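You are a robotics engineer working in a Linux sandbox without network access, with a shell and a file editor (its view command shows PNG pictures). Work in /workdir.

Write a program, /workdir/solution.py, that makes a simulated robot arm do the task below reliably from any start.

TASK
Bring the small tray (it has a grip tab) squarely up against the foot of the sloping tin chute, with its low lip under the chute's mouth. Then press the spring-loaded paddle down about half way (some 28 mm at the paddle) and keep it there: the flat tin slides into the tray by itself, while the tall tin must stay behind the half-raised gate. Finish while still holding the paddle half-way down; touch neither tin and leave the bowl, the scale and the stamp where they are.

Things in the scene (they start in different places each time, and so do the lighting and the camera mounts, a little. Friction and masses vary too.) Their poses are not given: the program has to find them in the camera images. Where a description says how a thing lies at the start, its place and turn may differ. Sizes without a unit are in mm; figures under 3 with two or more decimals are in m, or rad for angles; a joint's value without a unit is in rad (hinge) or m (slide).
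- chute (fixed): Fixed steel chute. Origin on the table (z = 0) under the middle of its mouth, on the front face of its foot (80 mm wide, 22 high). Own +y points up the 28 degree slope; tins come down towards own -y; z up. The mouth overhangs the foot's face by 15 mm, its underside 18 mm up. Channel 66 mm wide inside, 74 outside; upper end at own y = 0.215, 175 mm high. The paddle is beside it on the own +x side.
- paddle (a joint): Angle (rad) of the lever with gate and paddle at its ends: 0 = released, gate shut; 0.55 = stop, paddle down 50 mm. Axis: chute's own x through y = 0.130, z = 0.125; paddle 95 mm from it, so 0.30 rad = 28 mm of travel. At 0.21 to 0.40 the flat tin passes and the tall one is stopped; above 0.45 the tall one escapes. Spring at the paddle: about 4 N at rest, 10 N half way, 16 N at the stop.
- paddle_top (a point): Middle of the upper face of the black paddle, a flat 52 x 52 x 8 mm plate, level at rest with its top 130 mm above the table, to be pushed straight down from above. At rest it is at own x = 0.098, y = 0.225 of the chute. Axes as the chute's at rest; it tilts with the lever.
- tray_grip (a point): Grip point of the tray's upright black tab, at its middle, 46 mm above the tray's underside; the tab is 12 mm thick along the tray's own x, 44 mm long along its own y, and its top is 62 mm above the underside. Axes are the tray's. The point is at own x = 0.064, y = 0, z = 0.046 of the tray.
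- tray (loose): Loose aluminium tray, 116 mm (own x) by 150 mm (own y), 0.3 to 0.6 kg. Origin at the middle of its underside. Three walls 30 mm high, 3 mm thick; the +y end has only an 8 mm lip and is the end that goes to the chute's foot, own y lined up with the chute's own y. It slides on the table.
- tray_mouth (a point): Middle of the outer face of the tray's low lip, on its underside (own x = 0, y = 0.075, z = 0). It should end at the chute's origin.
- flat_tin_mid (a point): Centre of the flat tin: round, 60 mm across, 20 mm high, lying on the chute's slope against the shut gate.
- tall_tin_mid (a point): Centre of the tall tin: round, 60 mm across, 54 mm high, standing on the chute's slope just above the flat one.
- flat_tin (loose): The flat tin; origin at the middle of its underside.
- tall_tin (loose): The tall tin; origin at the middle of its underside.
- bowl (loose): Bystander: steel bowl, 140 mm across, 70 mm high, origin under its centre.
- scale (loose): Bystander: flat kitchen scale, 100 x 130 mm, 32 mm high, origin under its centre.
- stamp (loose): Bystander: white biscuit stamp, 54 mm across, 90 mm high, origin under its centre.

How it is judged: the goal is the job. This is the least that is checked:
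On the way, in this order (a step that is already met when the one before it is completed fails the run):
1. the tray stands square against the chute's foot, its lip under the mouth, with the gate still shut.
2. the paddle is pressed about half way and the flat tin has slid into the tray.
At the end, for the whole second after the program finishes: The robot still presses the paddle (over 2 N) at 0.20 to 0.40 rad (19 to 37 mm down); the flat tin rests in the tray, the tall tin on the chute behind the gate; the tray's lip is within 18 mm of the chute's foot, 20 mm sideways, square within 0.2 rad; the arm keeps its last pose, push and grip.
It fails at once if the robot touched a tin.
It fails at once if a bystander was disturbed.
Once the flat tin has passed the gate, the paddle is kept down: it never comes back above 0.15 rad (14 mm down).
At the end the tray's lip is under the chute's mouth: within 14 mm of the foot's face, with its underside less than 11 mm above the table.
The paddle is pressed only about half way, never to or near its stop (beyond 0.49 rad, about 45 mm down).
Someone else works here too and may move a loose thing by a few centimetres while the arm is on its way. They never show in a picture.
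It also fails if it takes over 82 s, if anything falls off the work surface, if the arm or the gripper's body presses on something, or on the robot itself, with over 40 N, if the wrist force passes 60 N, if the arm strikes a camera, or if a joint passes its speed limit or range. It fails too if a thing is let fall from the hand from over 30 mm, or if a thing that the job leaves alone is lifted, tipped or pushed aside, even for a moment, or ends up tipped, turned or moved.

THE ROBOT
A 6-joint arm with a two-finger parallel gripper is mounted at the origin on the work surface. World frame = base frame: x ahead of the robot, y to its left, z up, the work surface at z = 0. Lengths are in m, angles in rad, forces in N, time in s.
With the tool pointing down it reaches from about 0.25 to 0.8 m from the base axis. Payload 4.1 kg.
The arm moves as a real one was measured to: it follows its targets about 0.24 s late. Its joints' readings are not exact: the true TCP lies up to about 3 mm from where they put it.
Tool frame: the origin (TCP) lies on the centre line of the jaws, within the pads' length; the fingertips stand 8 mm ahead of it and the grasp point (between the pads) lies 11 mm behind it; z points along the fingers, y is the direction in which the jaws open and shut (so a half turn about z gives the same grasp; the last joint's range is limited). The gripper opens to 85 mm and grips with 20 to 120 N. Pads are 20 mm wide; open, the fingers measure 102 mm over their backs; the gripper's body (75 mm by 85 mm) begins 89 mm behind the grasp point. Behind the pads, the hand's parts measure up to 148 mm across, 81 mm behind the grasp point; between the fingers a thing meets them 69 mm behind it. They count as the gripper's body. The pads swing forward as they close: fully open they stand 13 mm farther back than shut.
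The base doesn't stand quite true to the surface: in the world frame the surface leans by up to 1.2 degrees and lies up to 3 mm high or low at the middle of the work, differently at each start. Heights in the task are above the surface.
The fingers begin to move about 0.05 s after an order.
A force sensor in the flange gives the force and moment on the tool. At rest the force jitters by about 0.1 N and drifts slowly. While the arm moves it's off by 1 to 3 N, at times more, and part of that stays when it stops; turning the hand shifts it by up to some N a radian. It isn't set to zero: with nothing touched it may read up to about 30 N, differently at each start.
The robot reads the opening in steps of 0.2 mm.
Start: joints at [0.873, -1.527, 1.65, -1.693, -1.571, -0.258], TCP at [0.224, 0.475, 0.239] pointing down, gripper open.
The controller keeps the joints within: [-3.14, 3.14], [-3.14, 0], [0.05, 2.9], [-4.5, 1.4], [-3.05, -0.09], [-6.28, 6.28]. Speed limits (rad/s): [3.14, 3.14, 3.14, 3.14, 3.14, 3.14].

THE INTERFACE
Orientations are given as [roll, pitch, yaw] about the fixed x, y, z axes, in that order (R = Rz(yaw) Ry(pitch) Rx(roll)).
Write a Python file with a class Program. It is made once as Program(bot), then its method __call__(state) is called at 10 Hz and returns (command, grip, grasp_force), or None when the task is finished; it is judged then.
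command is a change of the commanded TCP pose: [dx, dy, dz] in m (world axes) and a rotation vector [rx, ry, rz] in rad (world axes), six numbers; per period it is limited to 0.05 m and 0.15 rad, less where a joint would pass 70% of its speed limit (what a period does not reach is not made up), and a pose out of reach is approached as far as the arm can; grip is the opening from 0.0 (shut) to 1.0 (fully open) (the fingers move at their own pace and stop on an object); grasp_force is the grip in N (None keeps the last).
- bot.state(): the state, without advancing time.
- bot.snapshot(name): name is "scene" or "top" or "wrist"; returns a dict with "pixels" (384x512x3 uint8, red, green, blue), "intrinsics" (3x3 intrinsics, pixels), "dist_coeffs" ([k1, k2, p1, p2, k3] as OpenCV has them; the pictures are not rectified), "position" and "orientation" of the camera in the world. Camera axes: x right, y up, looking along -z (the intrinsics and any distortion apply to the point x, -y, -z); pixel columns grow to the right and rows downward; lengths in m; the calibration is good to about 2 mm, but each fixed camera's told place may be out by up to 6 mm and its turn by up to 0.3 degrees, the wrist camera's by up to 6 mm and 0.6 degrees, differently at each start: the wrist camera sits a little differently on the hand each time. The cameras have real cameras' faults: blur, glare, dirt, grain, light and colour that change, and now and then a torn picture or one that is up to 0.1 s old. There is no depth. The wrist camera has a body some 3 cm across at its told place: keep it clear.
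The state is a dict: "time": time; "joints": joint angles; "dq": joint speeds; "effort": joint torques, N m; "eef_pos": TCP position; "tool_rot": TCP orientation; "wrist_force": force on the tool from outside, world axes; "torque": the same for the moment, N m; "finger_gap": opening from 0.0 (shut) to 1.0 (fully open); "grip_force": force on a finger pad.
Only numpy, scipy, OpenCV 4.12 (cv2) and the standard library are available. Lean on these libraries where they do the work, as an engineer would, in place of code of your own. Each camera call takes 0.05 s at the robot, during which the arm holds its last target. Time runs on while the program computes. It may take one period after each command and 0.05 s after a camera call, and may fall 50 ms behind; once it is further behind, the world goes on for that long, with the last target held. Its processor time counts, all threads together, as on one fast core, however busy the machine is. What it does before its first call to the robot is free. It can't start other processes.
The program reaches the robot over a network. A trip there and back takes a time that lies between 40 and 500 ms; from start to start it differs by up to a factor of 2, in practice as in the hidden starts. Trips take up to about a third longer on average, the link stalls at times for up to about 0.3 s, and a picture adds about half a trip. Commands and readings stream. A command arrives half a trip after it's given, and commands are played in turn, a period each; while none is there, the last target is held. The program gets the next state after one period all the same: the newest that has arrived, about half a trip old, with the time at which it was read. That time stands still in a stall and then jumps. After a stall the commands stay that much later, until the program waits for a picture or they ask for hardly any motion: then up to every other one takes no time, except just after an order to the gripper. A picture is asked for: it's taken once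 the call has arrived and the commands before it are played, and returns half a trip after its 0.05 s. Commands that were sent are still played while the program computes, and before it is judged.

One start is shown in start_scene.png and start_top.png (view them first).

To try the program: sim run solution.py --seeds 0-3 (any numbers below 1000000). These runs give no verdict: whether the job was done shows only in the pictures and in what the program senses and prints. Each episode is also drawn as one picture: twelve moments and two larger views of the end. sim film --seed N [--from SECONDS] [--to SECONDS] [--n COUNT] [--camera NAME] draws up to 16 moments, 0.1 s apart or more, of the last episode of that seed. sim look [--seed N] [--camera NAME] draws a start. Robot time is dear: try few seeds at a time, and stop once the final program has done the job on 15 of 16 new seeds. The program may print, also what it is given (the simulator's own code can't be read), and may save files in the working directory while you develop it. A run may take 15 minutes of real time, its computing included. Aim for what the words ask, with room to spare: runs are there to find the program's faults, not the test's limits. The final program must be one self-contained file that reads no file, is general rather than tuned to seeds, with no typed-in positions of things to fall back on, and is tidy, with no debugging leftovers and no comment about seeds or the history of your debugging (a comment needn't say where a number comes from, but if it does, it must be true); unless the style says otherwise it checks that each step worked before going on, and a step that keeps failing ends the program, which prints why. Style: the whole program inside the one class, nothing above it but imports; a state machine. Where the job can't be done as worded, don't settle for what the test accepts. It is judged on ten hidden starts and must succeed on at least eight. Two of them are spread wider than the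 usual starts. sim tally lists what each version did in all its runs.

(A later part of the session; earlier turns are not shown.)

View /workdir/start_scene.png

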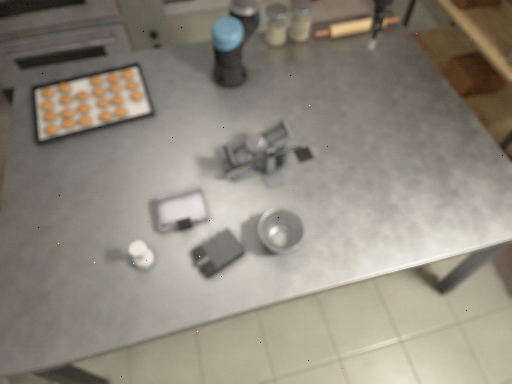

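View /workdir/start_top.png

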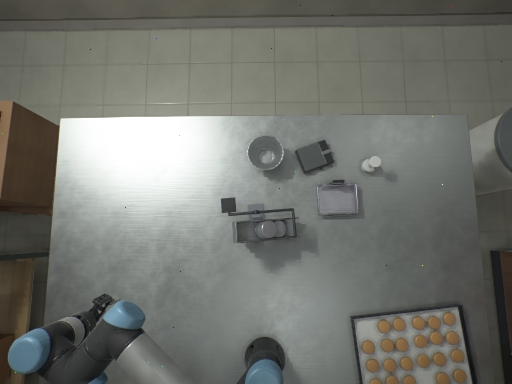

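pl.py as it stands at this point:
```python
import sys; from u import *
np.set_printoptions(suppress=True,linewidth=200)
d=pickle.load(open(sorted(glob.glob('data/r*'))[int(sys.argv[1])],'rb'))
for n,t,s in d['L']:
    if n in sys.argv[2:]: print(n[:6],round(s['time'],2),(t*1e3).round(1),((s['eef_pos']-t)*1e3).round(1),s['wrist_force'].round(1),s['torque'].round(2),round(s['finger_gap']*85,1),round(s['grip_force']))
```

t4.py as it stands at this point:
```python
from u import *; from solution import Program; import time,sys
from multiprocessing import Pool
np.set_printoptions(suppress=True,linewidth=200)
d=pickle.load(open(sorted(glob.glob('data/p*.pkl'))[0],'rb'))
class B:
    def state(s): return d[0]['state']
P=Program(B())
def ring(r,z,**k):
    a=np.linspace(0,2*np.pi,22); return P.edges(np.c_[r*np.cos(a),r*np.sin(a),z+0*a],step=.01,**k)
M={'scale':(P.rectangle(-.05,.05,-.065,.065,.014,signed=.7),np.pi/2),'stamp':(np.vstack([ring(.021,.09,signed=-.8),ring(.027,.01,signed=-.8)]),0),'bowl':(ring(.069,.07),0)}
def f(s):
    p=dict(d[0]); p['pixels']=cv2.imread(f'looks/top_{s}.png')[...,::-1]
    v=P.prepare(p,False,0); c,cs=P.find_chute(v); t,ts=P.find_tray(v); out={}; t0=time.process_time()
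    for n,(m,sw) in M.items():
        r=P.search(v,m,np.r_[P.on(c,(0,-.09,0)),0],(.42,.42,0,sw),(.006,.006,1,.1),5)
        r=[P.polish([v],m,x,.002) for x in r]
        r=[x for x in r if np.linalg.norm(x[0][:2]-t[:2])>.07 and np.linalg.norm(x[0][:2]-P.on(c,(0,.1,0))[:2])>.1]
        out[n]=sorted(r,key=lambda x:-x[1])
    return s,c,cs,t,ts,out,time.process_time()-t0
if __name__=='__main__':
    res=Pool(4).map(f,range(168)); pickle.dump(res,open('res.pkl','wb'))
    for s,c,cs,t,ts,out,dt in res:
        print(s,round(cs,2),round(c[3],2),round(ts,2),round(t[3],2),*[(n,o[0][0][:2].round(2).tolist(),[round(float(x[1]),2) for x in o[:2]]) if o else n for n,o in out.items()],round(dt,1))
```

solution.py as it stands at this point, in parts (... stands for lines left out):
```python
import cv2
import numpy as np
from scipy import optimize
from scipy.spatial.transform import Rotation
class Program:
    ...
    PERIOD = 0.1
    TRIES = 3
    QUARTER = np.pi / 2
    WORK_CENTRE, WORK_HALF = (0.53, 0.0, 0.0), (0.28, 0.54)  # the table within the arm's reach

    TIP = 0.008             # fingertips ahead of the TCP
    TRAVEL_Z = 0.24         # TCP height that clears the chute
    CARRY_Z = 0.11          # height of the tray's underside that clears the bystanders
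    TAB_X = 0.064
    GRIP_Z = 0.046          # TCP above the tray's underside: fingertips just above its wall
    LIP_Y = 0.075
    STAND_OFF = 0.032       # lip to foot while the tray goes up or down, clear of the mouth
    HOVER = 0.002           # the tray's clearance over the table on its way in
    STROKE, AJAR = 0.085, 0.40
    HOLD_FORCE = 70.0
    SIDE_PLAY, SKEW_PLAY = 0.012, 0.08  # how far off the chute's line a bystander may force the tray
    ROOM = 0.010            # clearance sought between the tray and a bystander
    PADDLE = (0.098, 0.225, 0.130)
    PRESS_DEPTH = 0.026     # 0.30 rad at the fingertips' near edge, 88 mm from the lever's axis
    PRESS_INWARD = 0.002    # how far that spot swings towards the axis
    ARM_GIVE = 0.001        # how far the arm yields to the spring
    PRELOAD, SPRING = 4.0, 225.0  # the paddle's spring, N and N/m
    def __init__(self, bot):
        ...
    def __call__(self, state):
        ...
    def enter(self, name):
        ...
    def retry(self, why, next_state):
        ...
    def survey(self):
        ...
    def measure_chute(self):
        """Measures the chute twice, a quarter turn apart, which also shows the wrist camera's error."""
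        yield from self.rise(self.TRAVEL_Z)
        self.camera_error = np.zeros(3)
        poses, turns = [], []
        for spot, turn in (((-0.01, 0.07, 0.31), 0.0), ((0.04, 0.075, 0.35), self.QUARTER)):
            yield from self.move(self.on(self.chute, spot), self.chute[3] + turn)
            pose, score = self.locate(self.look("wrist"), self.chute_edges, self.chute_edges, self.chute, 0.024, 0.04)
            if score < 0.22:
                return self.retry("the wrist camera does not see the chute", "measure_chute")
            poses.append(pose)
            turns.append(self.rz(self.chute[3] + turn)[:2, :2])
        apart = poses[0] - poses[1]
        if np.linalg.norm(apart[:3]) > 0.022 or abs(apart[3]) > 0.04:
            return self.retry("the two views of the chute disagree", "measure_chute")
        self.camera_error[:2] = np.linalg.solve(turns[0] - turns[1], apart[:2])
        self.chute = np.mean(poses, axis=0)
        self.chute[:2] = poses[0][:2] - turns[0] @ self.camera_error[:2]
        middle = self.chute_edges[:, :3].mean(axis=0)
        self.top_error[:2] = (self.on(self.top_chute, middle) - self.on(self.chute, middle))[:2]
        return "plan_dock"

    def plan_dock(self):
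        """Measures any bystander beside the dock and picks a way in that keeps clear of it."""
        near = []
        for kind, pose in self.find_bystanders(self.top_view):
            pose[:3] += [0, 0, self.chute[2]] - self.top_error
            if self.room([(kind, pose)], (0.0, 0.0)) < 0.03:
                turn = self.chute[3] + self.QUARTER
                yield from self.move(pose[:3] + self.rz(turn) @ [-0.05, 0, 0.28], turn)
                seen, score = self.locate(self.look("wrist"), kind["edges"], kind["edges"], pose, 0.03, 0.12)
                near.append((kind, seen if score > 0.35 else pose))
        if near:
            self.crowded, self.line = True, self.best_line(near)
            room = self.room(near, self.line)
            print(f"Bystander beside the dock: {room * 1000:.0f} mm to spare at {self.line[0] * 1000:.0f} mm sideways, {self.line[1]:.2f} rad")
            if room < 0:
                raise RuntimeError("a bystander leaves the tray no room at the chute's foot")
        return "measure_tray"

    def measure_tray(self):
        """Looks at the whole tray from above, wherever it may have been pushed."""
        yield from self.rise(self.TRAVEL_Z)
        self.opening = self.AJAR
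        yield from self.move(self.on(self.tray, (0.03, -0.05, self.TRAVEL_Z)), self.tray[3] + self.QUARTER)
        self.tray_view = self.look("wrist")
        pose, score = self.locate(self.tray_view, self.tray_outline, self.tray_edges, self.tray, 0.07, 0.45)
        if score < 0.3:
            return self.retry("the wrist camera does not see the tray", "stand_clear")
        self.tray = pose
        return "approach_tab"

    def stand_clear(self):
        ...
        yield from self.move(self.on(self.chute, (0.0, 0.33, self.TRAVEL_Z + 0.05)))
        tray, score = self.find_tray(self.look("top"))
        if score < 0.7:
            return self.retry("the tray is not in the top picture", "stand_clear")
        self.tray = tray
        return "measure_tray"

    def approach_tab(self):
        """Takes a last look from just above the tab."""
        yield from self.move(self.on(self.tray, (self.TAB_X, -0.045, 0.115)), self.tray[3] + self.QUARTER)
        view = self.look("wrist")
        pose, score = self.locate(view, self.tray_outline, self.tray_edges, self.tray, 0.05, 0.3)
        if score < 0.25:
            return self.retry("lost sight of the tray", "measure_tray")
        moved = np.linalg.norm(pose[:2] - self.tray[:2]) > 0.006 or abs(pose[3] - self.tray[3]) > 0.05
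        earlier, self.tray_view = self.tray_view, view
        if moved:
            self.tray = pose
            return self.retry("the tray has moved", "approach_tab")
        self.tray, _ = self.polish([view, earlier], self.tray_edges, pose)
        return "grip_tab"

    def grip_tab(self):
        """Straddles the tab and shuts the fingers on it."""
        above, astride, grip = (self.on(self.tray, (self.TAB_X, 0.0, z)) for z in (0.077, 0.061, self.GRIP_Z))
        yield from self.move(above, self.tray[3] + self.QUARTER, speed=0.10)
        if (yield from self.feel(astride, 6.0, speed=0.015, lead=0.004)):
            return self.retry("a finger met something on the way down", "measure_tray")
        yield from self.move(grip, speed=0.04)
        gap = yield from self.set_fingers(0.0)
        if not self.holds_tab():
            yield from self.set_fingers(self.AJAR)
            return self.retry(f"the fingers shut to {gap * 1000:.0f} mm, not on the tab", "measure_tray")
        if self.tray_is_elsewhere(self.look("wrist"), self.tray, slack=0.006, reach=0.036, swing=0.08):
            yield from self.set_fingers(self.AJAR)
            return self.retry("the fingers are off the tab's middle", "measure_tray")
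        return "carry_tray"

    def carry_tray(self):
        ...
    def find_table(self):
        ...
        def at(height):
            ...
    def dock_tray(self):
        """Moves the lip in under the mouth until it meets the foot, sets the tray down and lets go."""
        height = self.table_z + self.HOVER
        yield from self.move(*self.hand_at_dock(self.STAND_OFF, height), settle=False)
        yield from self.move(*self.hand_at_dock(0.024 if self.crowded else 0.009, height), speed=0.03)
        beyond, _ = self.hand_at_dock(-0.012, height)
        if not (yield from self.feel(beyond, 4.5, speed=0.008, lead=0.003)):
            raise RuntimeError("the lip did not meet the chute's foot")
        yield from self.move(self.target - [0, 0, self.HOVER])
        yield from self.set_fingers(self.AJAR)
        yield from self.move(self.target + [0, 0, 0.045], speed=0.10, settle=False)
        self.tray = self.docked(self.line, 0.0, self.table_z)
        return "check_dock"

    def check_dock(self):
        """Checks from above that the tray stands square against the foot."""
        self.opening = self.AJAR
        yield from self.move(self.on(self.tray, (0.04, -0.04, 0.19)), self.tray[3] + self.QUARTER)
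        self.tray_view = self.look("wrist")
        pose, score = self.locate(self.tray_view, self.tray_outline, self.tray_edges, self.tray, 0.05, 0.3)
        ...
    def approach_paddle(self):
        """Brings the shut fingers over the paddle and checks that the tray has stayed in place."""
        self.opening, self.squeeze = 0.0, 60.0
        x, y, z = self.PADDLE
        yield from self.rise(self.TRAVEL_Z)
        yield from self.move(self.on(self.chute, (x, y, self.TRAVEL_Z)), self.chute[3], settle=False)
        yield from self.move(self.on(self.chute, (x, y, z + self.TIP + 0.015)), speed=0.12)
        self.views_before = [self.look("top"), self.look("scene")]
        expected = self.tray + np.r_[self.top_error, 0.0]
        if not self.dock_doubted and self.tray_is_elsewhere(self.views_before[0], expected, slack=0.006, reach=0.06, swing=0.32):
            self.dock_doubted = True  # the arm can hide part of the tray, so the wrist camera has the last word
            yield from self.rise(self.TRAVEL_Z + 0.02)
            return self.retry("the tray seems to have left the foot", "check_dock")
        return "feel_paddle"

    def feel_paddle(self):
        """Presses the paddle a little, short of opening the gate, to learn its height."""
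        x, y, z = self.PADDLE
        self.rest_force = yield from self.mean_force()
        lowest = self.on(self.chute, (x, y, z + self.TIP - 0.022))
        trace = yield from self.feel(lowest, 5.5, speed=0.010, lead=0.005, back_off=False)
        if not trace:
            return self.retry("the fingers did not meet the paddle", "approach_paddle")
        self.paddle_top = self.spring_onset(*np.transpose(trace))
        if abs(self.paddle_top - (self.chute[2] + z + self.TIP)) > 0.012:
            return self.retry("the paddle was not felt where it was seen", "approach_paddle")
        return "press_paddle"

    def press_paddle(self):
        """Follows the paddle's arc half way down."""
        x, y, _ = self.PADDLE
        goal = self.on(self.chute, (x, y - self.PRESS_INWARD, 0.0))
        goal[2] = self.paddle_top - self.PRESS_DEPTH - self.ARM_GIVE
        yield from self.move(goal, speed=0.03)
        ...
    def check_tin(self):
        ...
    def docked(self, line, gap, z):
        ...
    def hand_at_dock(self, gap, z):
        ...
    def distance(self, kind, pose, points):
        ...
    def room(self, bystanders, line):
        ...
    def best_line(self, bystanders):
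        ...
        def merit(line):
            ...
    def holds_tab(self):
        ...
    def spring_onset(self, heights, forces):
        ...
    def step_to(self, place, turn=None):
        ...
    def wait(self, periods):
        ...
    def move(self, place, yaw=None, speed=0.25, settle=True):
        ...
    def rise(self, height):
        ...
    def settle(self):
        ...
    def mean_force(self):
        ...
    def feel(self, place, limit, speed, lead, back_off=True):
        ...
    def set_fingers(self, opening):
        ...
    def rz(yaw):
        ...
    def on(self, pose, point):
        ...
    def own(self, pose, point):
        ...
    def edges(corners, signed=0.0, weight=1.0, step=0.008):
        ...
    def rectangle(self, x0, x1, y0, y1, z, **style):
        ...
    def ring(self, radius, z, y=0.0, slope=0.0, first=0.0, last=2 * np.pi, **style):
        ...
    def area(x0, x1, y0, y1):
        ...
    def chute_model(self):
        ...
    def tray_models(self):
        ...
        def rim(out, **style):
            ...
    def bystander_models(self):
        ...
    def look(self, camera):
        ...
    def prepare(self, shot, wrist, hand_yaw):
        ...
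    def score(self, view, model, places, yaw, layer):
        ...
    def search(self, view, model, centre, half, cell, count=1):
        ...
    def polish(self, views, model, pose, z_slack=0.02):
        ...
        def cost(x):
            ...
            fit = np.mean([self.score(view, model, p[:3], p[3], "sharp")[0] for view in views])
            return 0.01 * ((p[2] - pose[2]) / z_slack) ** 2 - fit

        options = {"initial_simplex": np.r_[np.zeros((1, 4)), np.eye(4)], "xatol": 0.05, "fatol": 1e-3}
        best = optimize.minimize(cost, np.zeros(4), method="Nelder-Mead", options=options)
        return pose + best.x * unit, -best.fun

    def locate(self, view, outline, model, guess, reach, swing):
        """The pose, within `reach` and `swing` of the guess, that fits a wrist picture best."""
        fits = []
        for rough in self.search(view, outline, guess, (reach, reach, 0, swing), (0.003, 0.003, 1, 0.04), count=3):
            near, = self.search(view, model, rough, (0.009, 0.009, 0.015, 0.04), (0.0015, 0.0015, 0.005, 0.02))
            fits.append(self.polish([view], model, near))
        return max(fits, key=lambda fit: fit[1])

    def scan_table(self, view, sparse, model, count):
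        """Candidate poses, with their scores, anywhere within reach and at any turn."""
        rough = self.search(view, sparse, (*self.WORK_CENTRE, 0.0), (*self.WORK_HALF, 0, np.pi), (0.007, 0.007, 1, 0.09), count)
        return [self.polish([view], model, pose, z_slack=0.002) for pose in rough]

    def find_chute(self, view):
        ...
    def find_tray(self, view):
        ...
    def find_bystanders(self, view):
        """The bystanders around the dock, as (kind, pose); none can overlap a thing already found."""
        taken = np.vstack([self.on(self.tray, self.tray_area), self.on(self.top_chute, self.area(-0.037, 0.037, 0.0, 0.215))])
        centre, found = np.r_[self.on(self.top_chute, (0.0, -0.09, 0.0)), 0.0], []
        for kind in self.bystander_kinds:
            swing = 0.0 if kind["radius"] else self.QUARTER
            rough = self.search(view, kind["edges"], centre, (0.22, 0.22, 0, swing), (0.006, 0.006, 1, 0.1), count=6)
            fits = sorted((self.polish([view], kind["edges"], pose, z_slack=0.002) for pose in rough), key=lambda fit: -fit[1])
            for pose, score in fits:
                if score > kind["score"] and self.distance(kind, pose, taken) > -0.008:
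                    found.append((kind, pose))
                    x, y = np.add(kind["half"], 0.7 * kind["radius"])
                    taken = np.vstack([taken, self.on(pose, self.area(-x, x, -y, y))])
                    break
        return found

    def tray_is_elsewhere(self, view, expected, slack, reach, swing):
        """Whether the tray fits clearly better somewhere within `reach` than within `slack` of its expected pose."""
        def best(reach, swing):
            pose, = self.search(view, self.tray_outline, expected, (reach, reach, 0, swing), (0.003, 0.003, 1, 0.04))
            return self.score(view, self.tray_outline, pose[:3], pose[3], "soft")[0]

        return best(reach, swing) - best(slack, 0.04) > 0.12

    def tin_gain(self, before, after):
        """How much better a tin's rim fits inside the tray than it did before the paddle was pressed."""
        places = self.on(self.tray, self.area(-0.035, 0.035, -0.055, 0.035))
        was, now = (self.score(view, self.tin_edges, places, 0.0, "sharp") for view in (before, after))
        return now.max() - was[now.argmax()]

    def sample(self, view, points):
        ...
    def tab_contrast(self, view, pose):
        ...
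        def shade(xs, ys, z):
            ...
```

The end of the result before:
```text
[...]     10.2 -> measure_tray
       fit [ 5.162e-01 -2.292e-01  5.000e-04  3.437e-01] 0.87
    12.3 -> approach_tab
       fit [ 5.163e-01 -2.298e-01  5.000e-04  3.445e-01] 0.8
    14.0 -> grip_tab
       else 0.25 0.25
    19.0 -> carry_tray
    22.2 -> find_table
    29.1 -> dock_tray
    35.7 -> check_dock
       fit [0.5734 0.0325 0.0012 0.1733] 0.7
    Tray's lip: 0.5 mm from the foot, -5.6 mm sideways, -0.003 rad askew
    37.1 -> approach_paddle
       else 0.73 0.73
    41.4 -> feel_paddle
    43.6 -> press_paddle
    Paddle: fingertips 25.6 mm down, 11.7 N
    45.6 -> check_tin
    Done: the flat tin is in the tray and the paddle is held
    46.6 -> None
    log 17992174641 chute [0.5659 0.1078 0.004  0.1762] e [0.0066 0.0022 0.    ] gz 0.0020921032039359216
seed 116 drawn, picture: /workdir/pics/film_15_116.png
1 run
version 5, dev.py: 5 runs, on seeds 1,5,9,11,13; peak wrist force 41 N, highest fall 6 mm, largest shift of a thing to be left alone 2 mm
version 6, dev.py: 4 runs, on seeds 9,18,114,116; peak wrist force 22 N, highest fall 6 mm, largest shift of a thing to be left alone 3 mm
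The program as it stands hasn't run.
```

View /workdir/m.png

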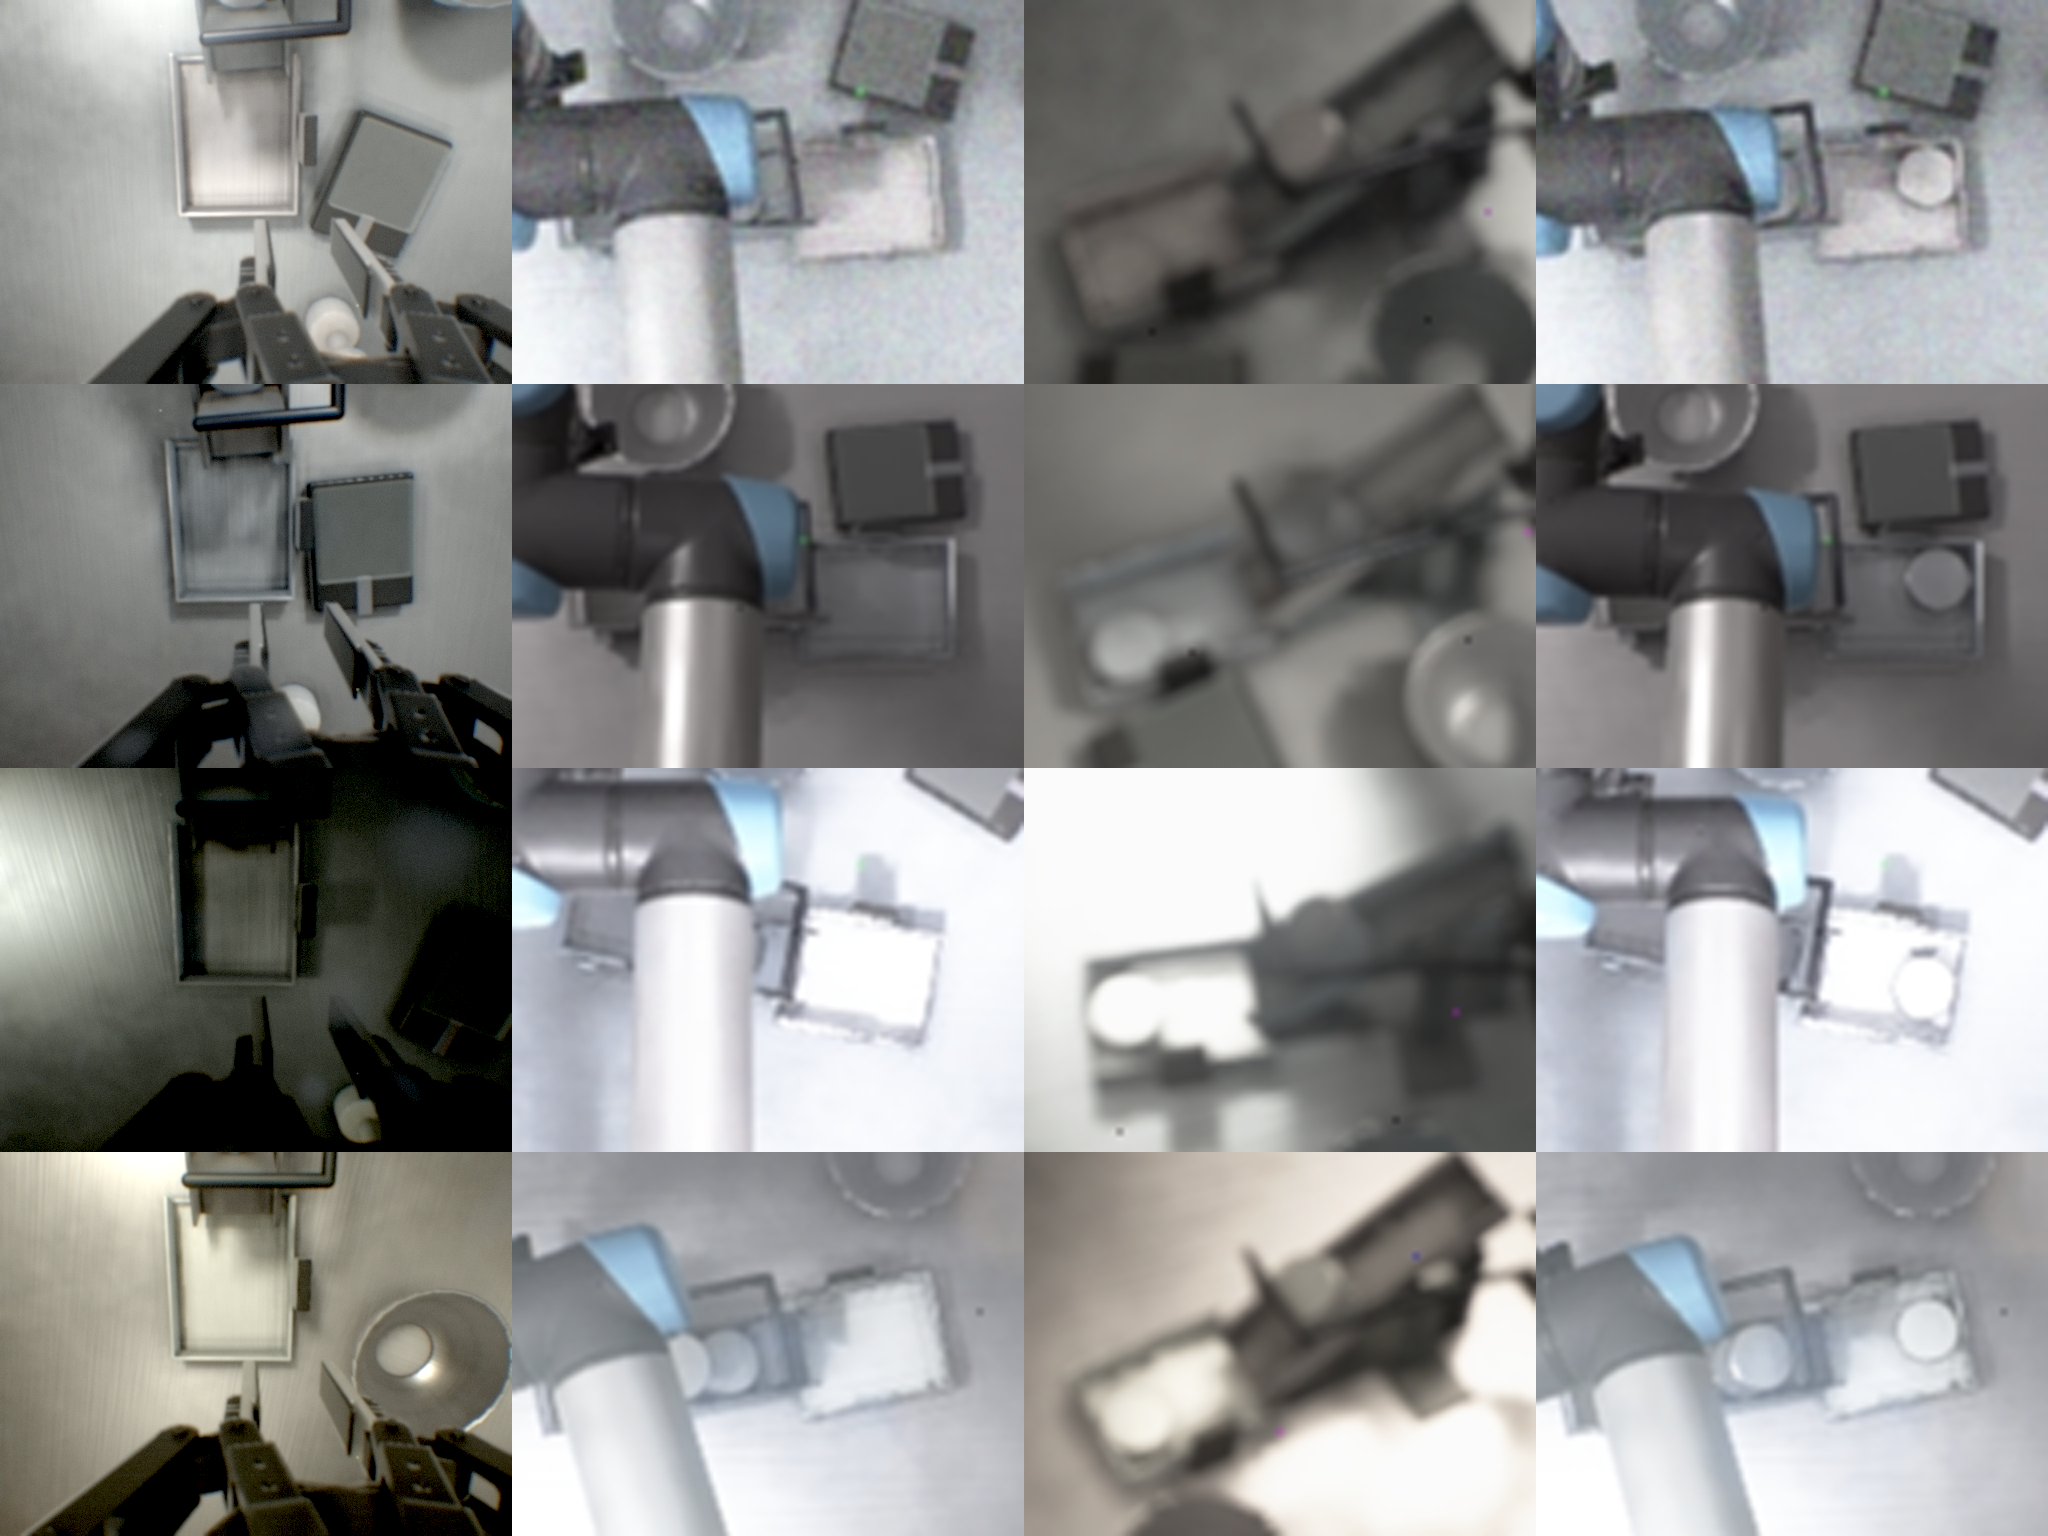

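```bash
cd /workdir; python3 pl.py -3 find_table dock_tray grip_tab| awk 'NR%3==0' | cut -c1-100 | sed -n 18,130p; cat > t8.py <<'E'
from t4 import *
r=pickle.load(open(sorted(glob.glob('data/r*'))[-3],'rb')); ims=[]
for i,g,(q,sc) in r['F'][2:]:
    p=r['S'][i]
    if p['st'] in('measure_tray',): continue
    P.camera_error=p['e']; v=P.prepare(p,True,p['yaw']); im=cv2.resize(p['pixels'][...,::-1],None,fx=2,fy=2,interpolation=cv2.INTER_CUBIC)
    m=P.bystander_kinds[0]['edges'] if p['st']=='plan_dock' else P.tray_outline
    X=P.on(q,m[:,:3]); u=np.c_[X,np.ones(len(X))]@v['P'].T; u=(u[:,:2]/u[:,2:]+.5)*2-.5
    for a in u: cv2.circle(im,(int(a[0]),int(a[1])),1,(0,0,255),-1)
    ims.append(im[:600,200:880])
cv2.imwrite('m.png',np.vstack([np.hstack(ims[:3]),np.hstack(ims[3:6])]))
E
python3 t8.py
```

View /workdir/m.png

```text
find_t 22.93 [ 680.7 -230.9   85.9] [ 0.1 -0.1 29.8] [-0.1  1.4 -2.4] [-0.09 -0.22 -0.  ] 8.3 71
find_t 23.23 [ 680.7 -230.9   85.9] [-0.1  0.1  4. ] [ 0.8  0.8 -2.3] [-0.09 -0.23  0.  ] 8.3 71
find_t 23.52 [ 680.7 -230.9   85.9] [-0.1  0.1 -0. ] [ 0.6  1.2 -2.7] [-0.06 -0.21 -0.02] 8.3 71
find_t 23.82 [ 680.7 -230.9   81.5] [-0.1  0.1  3.6] [ 0.9  1.2 -2.2] [-0.08 -0.19  0.  ] 8.3 71
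find_t 24.12 [ 680.7 -230.9   78.8] [-0.1  0.1  3. ] [ 0.5  1.7 -2.1] [-0.08 -0.21 -0.  ] 8.3 71
find_t 24.42 [ 680.7 -230.9   75.8] [-0.1  0.1  3. ] [ 0.5  1.5 -2.1] [-0.1  -0.21 -0.  ] 8.3 71
find_t 24.73 [ 680.7 -230.9   72.8] [-0.1  0.1  2.9] [ 0.7  1.6 -2.4] [-0.07 -0.21  0.01] 8.3 71
find_t 25.02 [ 680.7 -230.9   69.7] [-0.2  0.1  3. ] [ 0.5  1.1 -2.2] [-0.08 -0.2   0.01] 8.3 71
find_t 25.32 [ 680.7 -230.9   66.6] [-0.1  0.1  3. ] [ 0.6  1.6 -1.8] [-0.09 -0.21  0.01] 8.3 71
find_t 25.62 [ 680.7 -230.9   63.5] [-0.1  0.1  3. ] [ 0.5  2.  -2.3] [-0.08 -0.2   0.  ] 8.3 71
find_t 25.93 [ 680.7 -230.9   60.5] [-0.2  0.1  3. ] [ 0.2  1.3 -1.8] [-0.08 -0.21  0.  ] 8.3 71
find_t 26.12 [ 680.7 -230.9   57.4] [-0.2  0.1  4. ] [ 0.3  1.  -2.5] [-0.08 -0.2  -0.  ] 8.3 71
find_t 26.52 [ 680.7 -230.9   55.9] [-0.2  0.1  2.4] [ 0.4  1.5 -1.8] [-0.09 -0.21 -0.01] 8.3 71
find_t 26.82 [ 680.7 -230.9   53.3] [-0.1  0.1  3.2] [ 0.6  1.6 -1.7] [-0.1  -0.22 -0.  ] 8.3 71
find_t 27.12 [ 680.7 -230.9   52.9] [-0.2  0.1  0.8] [ 0.7  1.4 -2.1] [-0.1  -0.21  0.01] 8.3 71
find_t 27.42 [ 680.7 -230.9   52.1] [-0.2  0.1  0.5] [ 0.6  1.5 -2.2] [-0.09 -0.21 -0.  ] 8.3 71
find_t 27.72 [ 680.7 -230.9   49.7] [-0.2  0.1  2. ] [ 0.9  1.7 -2.7] [-0.09 -0.21  0.01] 8.3 71
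find_t 28.02 [ 680.7 -230.9   47.8] [-0.1  0.1  1.8] [ 0.9  1.4 -2.4] [-0.06 -0.2   0.01] 8.3 71
find_t 28.32 [ 680.7 -230.9   45.7] [-0.2  0.1  1.8] [ 0.1  1.1 -2.4] [-0.08 -0.21 -0.03] 8.3 71
find_t 28.62 [ 680.7 -230.9   43.7] [-0.2  0.1  1.9] [ 0.4  1.1 -2.1] [-0.09 -0.22 -0.01] 8.3 71
find_t 28.93 [ 680.7 -230.9   41.6] [ 0.  -0.   2.2] [-0.4  2.   4.2] [-0.04  0.11 -0.01] 8.3 72
dock_t 29.23 [ 680.7 -230.9   45.3] [ 0.4 -0.2 -1.6] [-0.5  1.8  7. ] [-0.16  0.1  -0.02] 8.3 72
dock_t 29.52 [ 680.2 -224.9   45.8] [ 0.4 -5.8 -1.2] [ 0.5  1.  -2.4] [-0.09 -0.22  0.01] 8.3 71
dock_t 29.82 [ 680.  -222.9   45.8] [ 0.1 -2.8 -0.5] [ 0.4  1.3 -2.7] [-0.03 -0.22 -0.01] 8.3 71
dock_t 30.12 [ 679.9 -222.1   45.8] [-0.1 -1.  -0.4] [ 0.7  1.1 -2.3] [-0.05 -0.21  0.02] 8.3 71
dock_t 30.43 [ 679.7 -219.7   45.8] [ 0.1 -2.3 -0.4] [ 0.9  0.7 -2.4] [-0.07 -0.19  0.01] 8.3 71
dock_t 30.73 [ 679.5 -217.6   45.8] [ 0.  -2.3 -0.4] [ 0.5  0.7 -2.7] [-0.06 -0.21 -0.  ] 8.3 71
dock_t 31.02 [ 679.3 -215.5   45.8] [ 0.1 -2.2 -0.4] [ 0.5  0.4 -2.8] [-0.05 -0.21  0.  ] 8.3 71
dock_t 31.32 [ 679.1 -213.3   45.8] [ 0.1 -2.3 -0.4] [ 0.4  1.3 -2.4] [-0.04 -0.23  0.01] 8.3 71
dock_t 31.62 [ 678.9 -211.1   45.8] [ 0.1 -2.3 -0.4] [ 0.3  0.9 -2.5] [-0.04 -0.22  0.01] 8.3 71
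dock_t 31.93 [ 678.7 -209.    45.8] [ 0.  -2.2 -0.4] [ 0.1  1.1 -2.7] [-0.06 -0.22  0.02] 8.3 71
dock_t 32.23 [ 678.6 -206.9   45.8] [ 0.  -2.2 -0.4] [ 0.5  0.8 -2.7] [-0.07 -0.21  0.  ] 8.3 71
dock_t 32.52 [ 678.4 -204.7   45.8] [ 0.1 -2.3 -0.4] [ 1.   1.2 -2.4] [-0.07 -0.21  0.01] 8.3 71
dock_t 32.83 [ 678.2 -202.5   45.8] [ 0.1 -2.3 -0.4] [ 0.7  0.8 -2.3] [-0.05 -0.21  0.02] 8.3 71
dock_t 33.12 [ 678.  -200.4   45.8] [ 0.  -2.3 -0.4] [ 0.5  0.8 -2.5] [-0.06 -0.23  0.02] 8.3 71
dock_t 33.42 [ 677.8 -198.2   45.8] [ 0.1 -2.5 -0.3] [ 0.7 -1.4 -2.2] [-0.74 -0.32  0.16] 8.3 71
dock_t 33.73 [ 677.9 -199.7   45.8] [-0.1  0.4 -0.1] [ 1.3 -4.9 -2.5] [-2.06 -0.56  0.48] 8.3 71
dock_t 34.02 [ 677.9 -199.7   43.8] [-0.3  0.1  1.6] [ 0.2 -3.5 -2.2] [-1.53 -0.05  0.45] 8.3 72
dock_t 34.33 [ 677.9 -199.7   43.8] [-0.2 -0.4  0.2] [ 0.9 -1.9 -2. ] [-1.17 -0.16  0.35] 8.3 71
dock_t 34.62 [ 677.9 -199.7   43.8] [-0. -0.  0.] [0.6 1.2 1. ] [-0.07  0.02  0.01] 33.9 0
dock_t 34.92 [ 677.9 -199.7   48.1] [-0.  -0.  -4.3] [0.5 1.3 1. ] [-0.07  0.03 -0.01] 33.9 0
dock_t 35.23 [ 677.9 -199.7   84.5] [ -0.1   0.  -34.1] [ 0.5  2.1 -0.2] [-0.06  0.01 -0.01] 33.9 0
grip_t 39.88 [ 677.4 -235.9  100.6] [  0.2 -11.1   9.3] [-0.   1.4  1.4] [-0.12  0.01 -0.01] 33.9 0
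grip_t 40.17 [ 676.9 -205.2   74.9] [  0.7 -29.6  24.7] [-0.4  0.7  1.8] [-0.11  0.01  0.02] 33.9 0
grip_t 40.48 [ 676.8 -202.2   72.4] [ 0.3 -7.5  6.2] [-0.   0.9  0.9] [-0.02  0.01 -0.  ] 33.9 0
grip_t 40.77 [ 676.8 -202.2   72.4] [ 0.  -0.7  0.6] [0.5 1.5 1.8] [-0.06  0.01  0.  ] 33.9 0
grip_t 41.08 [ 676.8 -202.2   69.4] [ 0.  -0.1  3. ] [0.5 1.2 1.9] [-0.09  0.03  0.  ] 33.9 0
grip_t 41.38 [ 676.8 -202.2   66.8] [ 0.  -0.   2.9] [0.6 1.5 1.6] [-0.1  0.  -0. ] 33.9 0
grip_t 41.67 [ 676.8 -202.2   64. ] [ 0.  -0.   3.1] [0.3 1.5 2. ] [-0.1   0.02 -0.  ] 33.9 0
grip_t 41.98 [ 676.8 -202.2   61.2] [ 0.  -0.   3.1] [0.3 1.4 2. ] [-0.1   0.04  0.01] 33.9 0
grip_t 42.27 [ 676.8 -202.2   58.4] [ 0.  -0.   3.1] [0.1 1.5 1.7] [-0.08  0.02 -0.01] 33.9 0
grip_t 42.58 [ 676.8 -202.2   56.4] [ 0.  -0.   2.3] [0.5 1.5 1.7] [-0.09  0.03  0.01] 33.9 0
grip_t 42.88 [ 676.8 -202.2   56.4] [-0.   0.   0.3] [1.  1.4 1.6] [-0.07  0.03  0.01] 33.9 0
grip_t 43.17 [ 676.8 -202.2   43.6] [ 0. -0. 12.] [0.3 1.7 2.1] [-0.1   0.04  0.  ] 33.9 0
grip_t 43.47 [ 676.8 -202.2   41.4] [-0.  -0.   4.6] [1.7 1.3 1. ] [-0.08  0.04  0.02] 33.9 0
grip_t 43.77 [ 676.8 -202.2   41.4] [ 0.5 -0.2  1.5] [-2.1  2.8 13.6] [0.36 0.69 0.06] 33.9 6
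grip_t 44.08 [ 676.8 -202.2   41.4] [ 0.6 -0.2  1.4] [-2.6  2.7 15.5] [0.41 0.73 0.03] 33.9 7
grip_t 44.38 [ 676.8 -202.2   41.4] [ 1.2 -0.3  1.8] [ 3.7  1.5 15.3] [-0.   -1.28  0.  ] 28.1 7
grip_t 44.67 [ 676.8 -202.2   41.4] [ 1.4 -0.6  2.5] [-0.2  2.2 21.8] [0.09 0.01 0.05] 8.3 73
find_t 47.98 [ 680.7 -230.9  141.1] [-0.1  0.1 12.3] [ 0.1  0.7 -2.3] [-0.06 -0.21  0.  ] 8.3 69
find_t 48.27 [ 680.7 -230.9   98.7] [ 0.1 -0.  42. ] [-0.1  1.7 -1.7] [-0.08 -0.21 -0.01] 8.3 69
find_t 48.57 [ 680.7 -230.9   85.9] [ 0.1 -0.  19.7] [ 0.7  0.9 -1.8] [-0.1  -0.22  0.01] 8.3 69
find_t 48.88 [ 680.7 -230.9   85.9] [-0.2  0.1  1.7] [ 0.7  0.8 -2.3] [-0.07 -0.21 -0.  ] 8.3 69
find_t 49.17 [ 680.7 -230.9   85.9] [-0.1  0.1 -0.2] [ 0.8  1.3 -1.8] [-0.11 -0.2   0.02] 8.3 69
find_t 49.48 [ 680.7 -230.9   81.5] [-0.1  0.1  3.6] [ 0.9  1.4 -1.5] [-0.1  -0.19  0.01] 8.3 69
find_t 49.77 [ 680.7 -230.9   78.9] [-0.1  0.1  2.9] [ 0.6  1.  -1.7] [-0.1  -0.2   0.01] 8.3 69
find_t 50.08 [ 680.7 -230.9   76. ] [-0.1  0.1  2.8] [ 0.2  1.5 -2. ] [-0.1  -0.21 -0.01] 8.3 69
find_t 50.38 [ 680.7 -230.9   72.9] [-0.1  0.1  3. ] [ 0.6  1.1 -2. ] [-0.08 -0.2   0.01] 8.3 69
find_t 50.67 [ 680.7 -230.9   69.9] [-0.1  0.1  3. ] [ 0.6  1.2 -1.8] [-0.09 -0.22  0.  ] 8.3 69
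find_t 50.98 [ 680.7 -230.9   66.9] [-0.2  0.1  3. ] [ 0.9  1.4 -2. ] [-0.09 -0.2  -0.01] 8.3 69
find_t 51.27 [ 680.7 -230.9   63.9] [-0.2  0.1  3. ] [ 0.5  1.5 -2.3] [-0.1  -0.21 -0.01] 8.3 69
find_t 51.58 [ 680.7 -230.9   60.9] [-0.1  0.1  3. ] [ 0.9  1.4 -2.1] [-0.09 -0.19  0.02] 8.3 69
find_t 51.88 [ 680.7 -230.9   57.8] [-0.2  0.1  3. ] [ 0.1  1.  -2.4] [-0.1  -0.22 -0.01] 8.3 69
find_t 52.17 [ 680.7 -230.9   54.8] [-0.1  0.1  3. ] [ 0.5  1.3 -2.3] [-0.08 -0.22 -0.01] 8.3 69
find_t 52.48 [ 680.7 -230.9   52.9] [-0.2  0.1  1.9] [ 0.4  1.2 -2.3] [-0.09 -0.22  0.01] 8.3 69
find_t 52.77 [ 680.7 -230.9   52.9] [-0.2  0.1 -0.1] [ 0.7  1.3 -1.8] [-0.09 -0.19 -0.01] 8.3 69
find_t 53.08 [ 680.7 -230.9   51.3] [-0.2  0.1  1.2] [ 0.9  1.1 -2. ] [-0.1 -0.2  0. ] 8.3 69
find_t 53.38 [ 680.7 -230.9   49.3] [-0.2  0.1  1.8] [ 0.8  1.1 -2. ] [-0.09 -0.2   0.  ] 8.3 69
find_t 53.67 [ 680.7 -230.9   47.2] [-0.2  0.1  1.9] [ 0.4  1.4 -2.1] [-0.1  -0.2   0.01] 8.3 69
find_t 53.98 [ 680.7 -230.9   45.2] [-0.2  0.1  1.8] [ 0.6  1.8 -1.7] [-0.09 -0.2   0.03] 8.3 69
find_t 54.27 [ 680.7 -230.9   43.3] [-0.2  0.1  1.8] [ 0.3  1.3 -2. ] [-0.1  -0.19  0.01] 8.3 69
dock_t 54.58 [ 680.7 -230.9   45.2] [ 0.4 -0.2 -0.7] [-2.2  3.3 12.6] [ 0.3   0.82 -0.01] 8.3 72
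dock_t 54.88 [ 680.5 -228.9   46.7] [ 0.1 -2.  -1.8] [ 0.8  1.5 -1.3] [-0.15 -0.21  0.  ] 8.3 70
dock_t 55.17 [ 680.  -222.9   46.7] [ 0.3 -5.4 -0.6] [ 0.6  1.3 -3.3] [-0.09 -0.22  0.01] 8.3 69
dock_t 55.48 [ 680.  -222.9   46.7] [-0.1 -0.6 -0.4] [ 0.6  1.1 -2.6] [-0.06 -0.2   0.01] 8.3 69
dock_t 55.77 [ 679.8 -220.5   46.7] [ 0.  -2.1 -0.4] [ 0.8  1.  -2.4] [-0.08 -0.21  0.02] 8.3 69
dock_t 56.07 [ 679.6 -218.4   46.7] [ 0.1 -2.3 -0.4] [ 1.   1.  -2.8] [-0.07 -0.21  0.01] 8.3 69
dock_t 56.38 [ 679.4 -216.3   46.7] [ 0.  -2.3 -0.4] [ 0.7  1.  -2.1] [-0.08 -0.21  0.01] 8.3 69
dock_t 56.67 [ 679.2 -214.2   46.7] [ 0.1 -2.3 -0.4] [ 0.7  1.  -2.2] [-0.08 -0.2   0.01] 8.3 69
dock_t 56.97 [ 679.  -212.    46.7] [ 0.1 -2.4 -0.4] [ 0.6  1.  -2.4] [-0.09 -0.2   0.02] 8.3 69
dock_t 57.27 [ 678.8 -209.9   46.7] [ 0.1 -2.3 -0.4] [ 0.5  0.6 -2.5] [-0.07 -0.24 -0.  ] 8.3 69
dock_t 57.58 [ 678.6 -207.8   46.7] [ 0.  -2.3 -0.4] [ 0.1  1.4 -2. ] [-0.08 -0.21  0.01] 8.3 69
dock_t 57.88 [ 678.4 -205.7   46.7] [ 0.  -2.3 -0.4] [ 0.8  1.  -2.3] [-0.07 -0.2   0.  ] 8.3 69
dock_t 58.17 [ 678.3 -203.6   46.7] [ 0.1 -2.3 -0.4] [ 0.6  0.6 -2.4] [-0.08 -0.21  0.02] 8.3 69
dock_t 58.48 [ 678.1 -201.4   46.7] [ 0.1 -2.3 -0.4] [ 0.6  1.  -2.2] [-0.09 -0.21  0.01] 8.3 69
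dock_t 58.77 [ 677.9 -199.7   46.7] [ 0.1 -2.5 -0.2] [ 1.6 -3.4 -2.7] [-1.5  -0.44  0.37] 8.3 70
dock_t 59.07 [ 678.1 -202.2   45.2] [-0.2  0.6  1.4] [ 1.1 -4.4 -2.5] [-1.91 -0.41  0.48] 8.3 70
dock_t 59.38 [ 678.1 -202.2   44.7] [-0.2 -0.3  0.6] [ 0.3 -2.2 -1.6] [-1.13 -0.16  0.32] 8.3 70
dock_t 59.67 [ 678.1 -202.2   44.7] [-0.2 -0.3 -0.2] [0.2 1.6 1.1] [-0.02  0.05  0.  ] 13.1 0
dock_t 59.98 [ 678.1 -202.2   44.7] [-0. -0. -0.] [0.5 1.1 1.4] [-0.07  0.01  0.  ] 33.9 0
dock_t 60.27 [ 678.1 -202.2   60.2] [ -0.   -0.  -15.5] [0.6 1.3 1. ] [-0.07  0.03  0.02] 33.9 0
dock_t 60.57 [ 678.1 -202.2   89.7] [ -0.   -0.  -31.2] [0.7 1.5 1. ] [-0.07  0.02  0.01] 33.9 0
```

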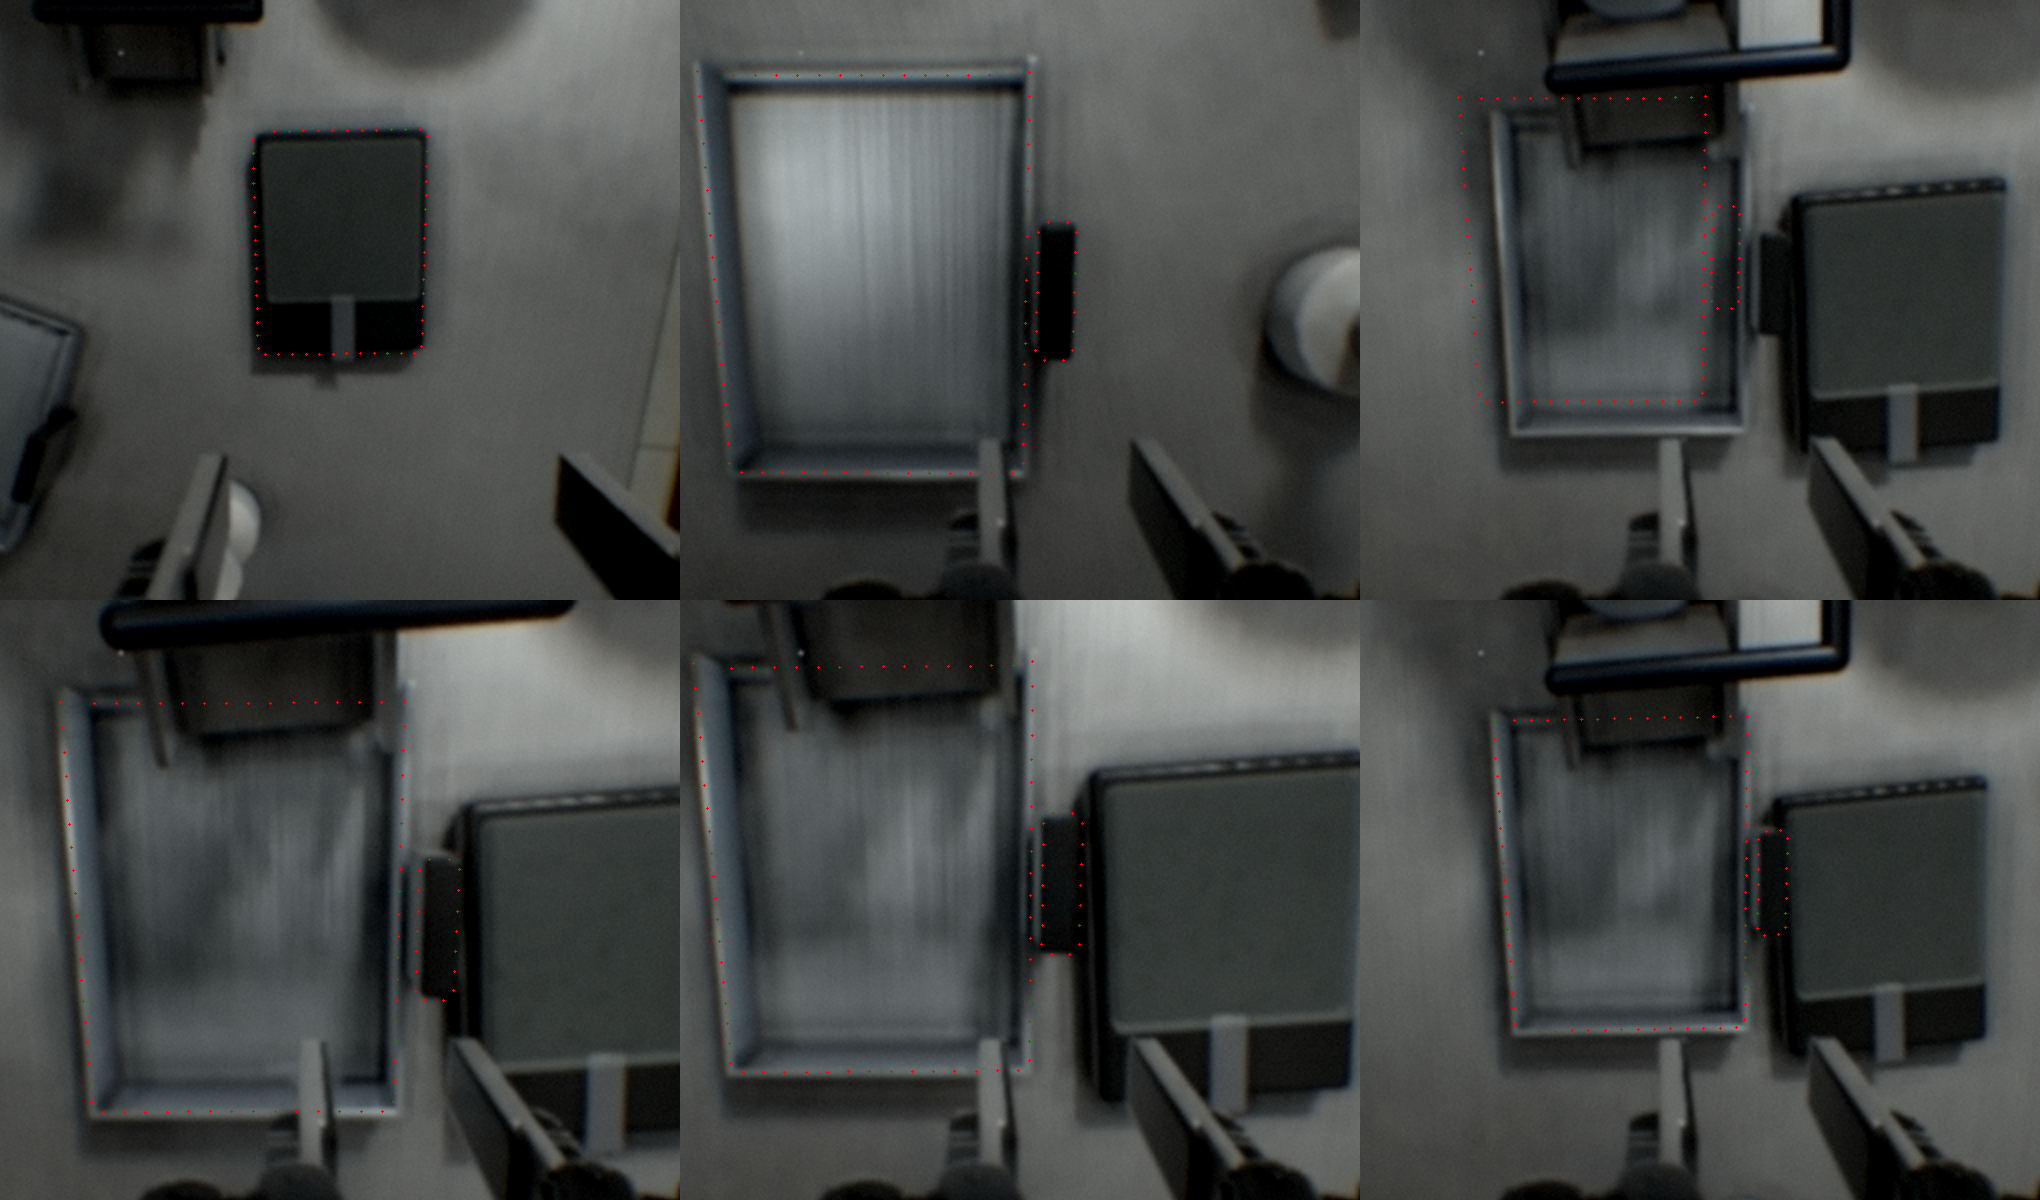

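```bash
cd /workdir; python3 - <<'E'
s=open('solution.py').read()
def rep(a,b):
    global s
    assert s.count(a)==1,a
    s=s.replace(a,b)
def between(a,b,new):
    global s
    i=s.index(a); j=s.index(b,i); s=s[:i]+new+s[j:]
rep("GRIP_Z = 0.046 ","GRIP_Z = 0.048 ")
between('''        above, astride, grip''','''        gap = yield''','''        above, grip = (self.on(self.tray, (self.TAB_X, 0.0, z)) for z in (0.078, self.GRIP_Z))
        yield from self.move(above, self.tray[3] + self.QUARTER, speed=0.10)
        if (yield from self.feel(grip, 5.0, speed=0.015, lead=0.004)):
            return self.retry("a finger met something on the way down", "measure_tray")
        yield from self.settle()
''')
between('''    def locate''','''    def scan_table''','''    def locate(self, view, model, guess, reach, swing):
        """The pose, within about `reach` and `swing` of the guess, that fits a wrist picture best."""
        fits = []
        for rough in [guess, *self.search(view, model[::2], guess, (reach, reach, 0, swing), (0.002, 0.002, 1, 0.04), count=4)]:
            near, = self.search(view, model, rough, (0.009, 0.009, 0.015, 0.04), (0.0015, 0.0015, 0.005, 0.02))
            fits.append(self.polish([view], model, near))
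        return max(fits, key=lambda fit: fit[1])

''')
s=s.replace("self.chute_edges, self.chute_edges, self.chute","self.chute_edges, self.chute").replace('kind["edges"], kind["edges"], pose','kind["edges"], pose').replace("self.tray_outline, self.tray_edges, self.tray,","self.tray_edges, self.tray,")
between('''    def tray_is_elsewhere''','''    def tin_gain''','''    def is_elsewhere(self, view, model, expected, reach, swing):
        """Whether a thing fits clearly better somewhere within `reach` than at its expected pose."""
        def best(reach, swing):
            pose, = self.search(view, model, expected, (reach, reach, 0, swing), (0.002, 0.002, 1, 0.03))
            return self.score(view, model, pose[:3], pose[3], "soft")[0]

        return best(reach, swing) - best(0.006, 0.03) > 0.1

''')
rep('self.tray_is_elsewhere(self.look("wrist"), self.tray, slack=0.006, reach=0.036, swing=0.08)','self.is_elsewhere(self.look("wrist"), self.tray_edges, self.tray, 0.036, 0.06)')
rep('self.tray_is_elsewhere(self.views_before[0], expected, slack=0.006, reach=0.06, swing=0.32)','self.is_elsewhere(self.views_before[0], self.tray_outline, expected, 0.05, 0.27)')
open('solution.py','w').write(s)
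w=open('wrap.txt').read(); w=w[:w.index('    def tray_is_else')].replace('a[3].copy()','a[2].copy()')
open('wrap.txt','w').write(w)
E
cat > t9.py <<'E'
from t4 import *
def g(f):
    r=pickle.load(open(f,'rb')); rng=np.random.default_rng(0); out=[]; last=None
    for i,g,(q,sc) in r['F']:
        p=r['S'][i]
        if p['st'] not in('measure_tray','approach_tab','check_dock'): continue
        P.camera_error=p['e']; v=P.prepare(p,True,p['yaw']); t0=time.process_time()
        q,sc=P.locate(v,P.tray_edges,g,.07,.45); dt=time.process_time()-t0; bad=0
        for k in range(6):
            q2,s2=P.locate(v,P.tray_edges,q+rng.uniform(-1,1,4)*[.04,.04,.008,.25],.05,.3); bad+=np.linalg.norm((q2-q)[:3])>.004
        out.append(f"{p['st'][:3]} {sc:.2f} bad{bad} {dt:.1f}s")
        n=r['S'][i+1]
        if n['st']=='grip_tab':
            v=P.prepare(n,True,n['yaw']); out.append('hand'+str([int(P.is_elsewhere(v,P.tray_edges,np.r_[P.on(q,(0,o,0)),q[3]],.036,.06)) for o in(0,.003,-.012,.012,-.025,.025)]))
    c=r['chute']; L=[s for n,t,s in r['L'] if n in('feel_paddle','press_paddle')]
    if L:
        z=np.array([s['eef_pos'][2] for s in L]); F=np.array([s['wrist_force'][2] for s in L]); out.append('paddle dz %.1f'%(1e3*(P.spring_onset(z,F)-c[2]-.138)))
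    print(f[-8:],*out,sep=' | ',flush=True)
if __name__=='__main__': Pool(4).map(g,sorted(glob.glob('data/r*'))[int(sys.argv[1]):])
E
OMP_NUM_THREADS=1 python3 t9.py 1
```

```text
3698.pkl | mea 0.70 bad0 0.6s | app 0.56 bad0 0.5s | che 0.56 bad0 0.5s | paddle dz -2.9
2607.pkl | mea 0.86 bad0 0.6s | app 0.78 bad0 0.5s | che 0.68 bad0 0.5s | paddle dz -1.1
4209.pkl | mea 0.66 bad0 0.6s | app 0.68 bad0 0.5s | che 0.59 bad0 0.5s | paddle dz 3.5
4606.pkl | mea 0.83 bad0 0.6s | app 0.76 bad0 0.5s | che 0.70 bad0 0.5s | paddle dz -1.6
5535.pkl | mea 0.70 bad0 0.5s | app 0.70 bad0 0.5s | che 0.64 bad0 0.4s | paddle dz 4.0
5055.pkl | mea 0.87 bad0 0.5s | app 0.84 bad0 0.5s | app 0.82 bad0 0.5s | che 0.64 bad0 0.5s | paddle dz -2.3
3061.pkl | mea 0.87 bad0 0.5s | app 0.84 bad0 0.5s | app 0.82 bad0 0.5s | hand[0, 0, 1, 1, 1, 1] | che 0.69 bad0 0.5s | paddle dz -2.5
3575.pkl | mea 0.81 bad0 0.5s | app 0.76 bad0 0.5s | hand[0, 0, 0, 0, 1, 1] | che 0.46 bad2 0.4s | app 0.41 bad1 0.5s | app 0.41 bad0 0.5s | hand[0, 0, 0, 0, 1, 0] | che 0.55 bad0 0.5s | paddle dz 3.3
4192.pkl | mea 0.65 bad0 0.5s | app 0.64 bad0 0.5s | app 0.60 bad0 0.5s | hand[0, 0, 0, 0, 1, 0] | che 0.62 bad0 0.4s | paddle dz -1.7
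4641.pkl | mea 0.87 bad0 0.4s | app 0.80 bad0 0.5s | hand[0, 0, 1, 1, 1, 1] | che 0.70 bad0 0.5s | paddle dz 2.3
```

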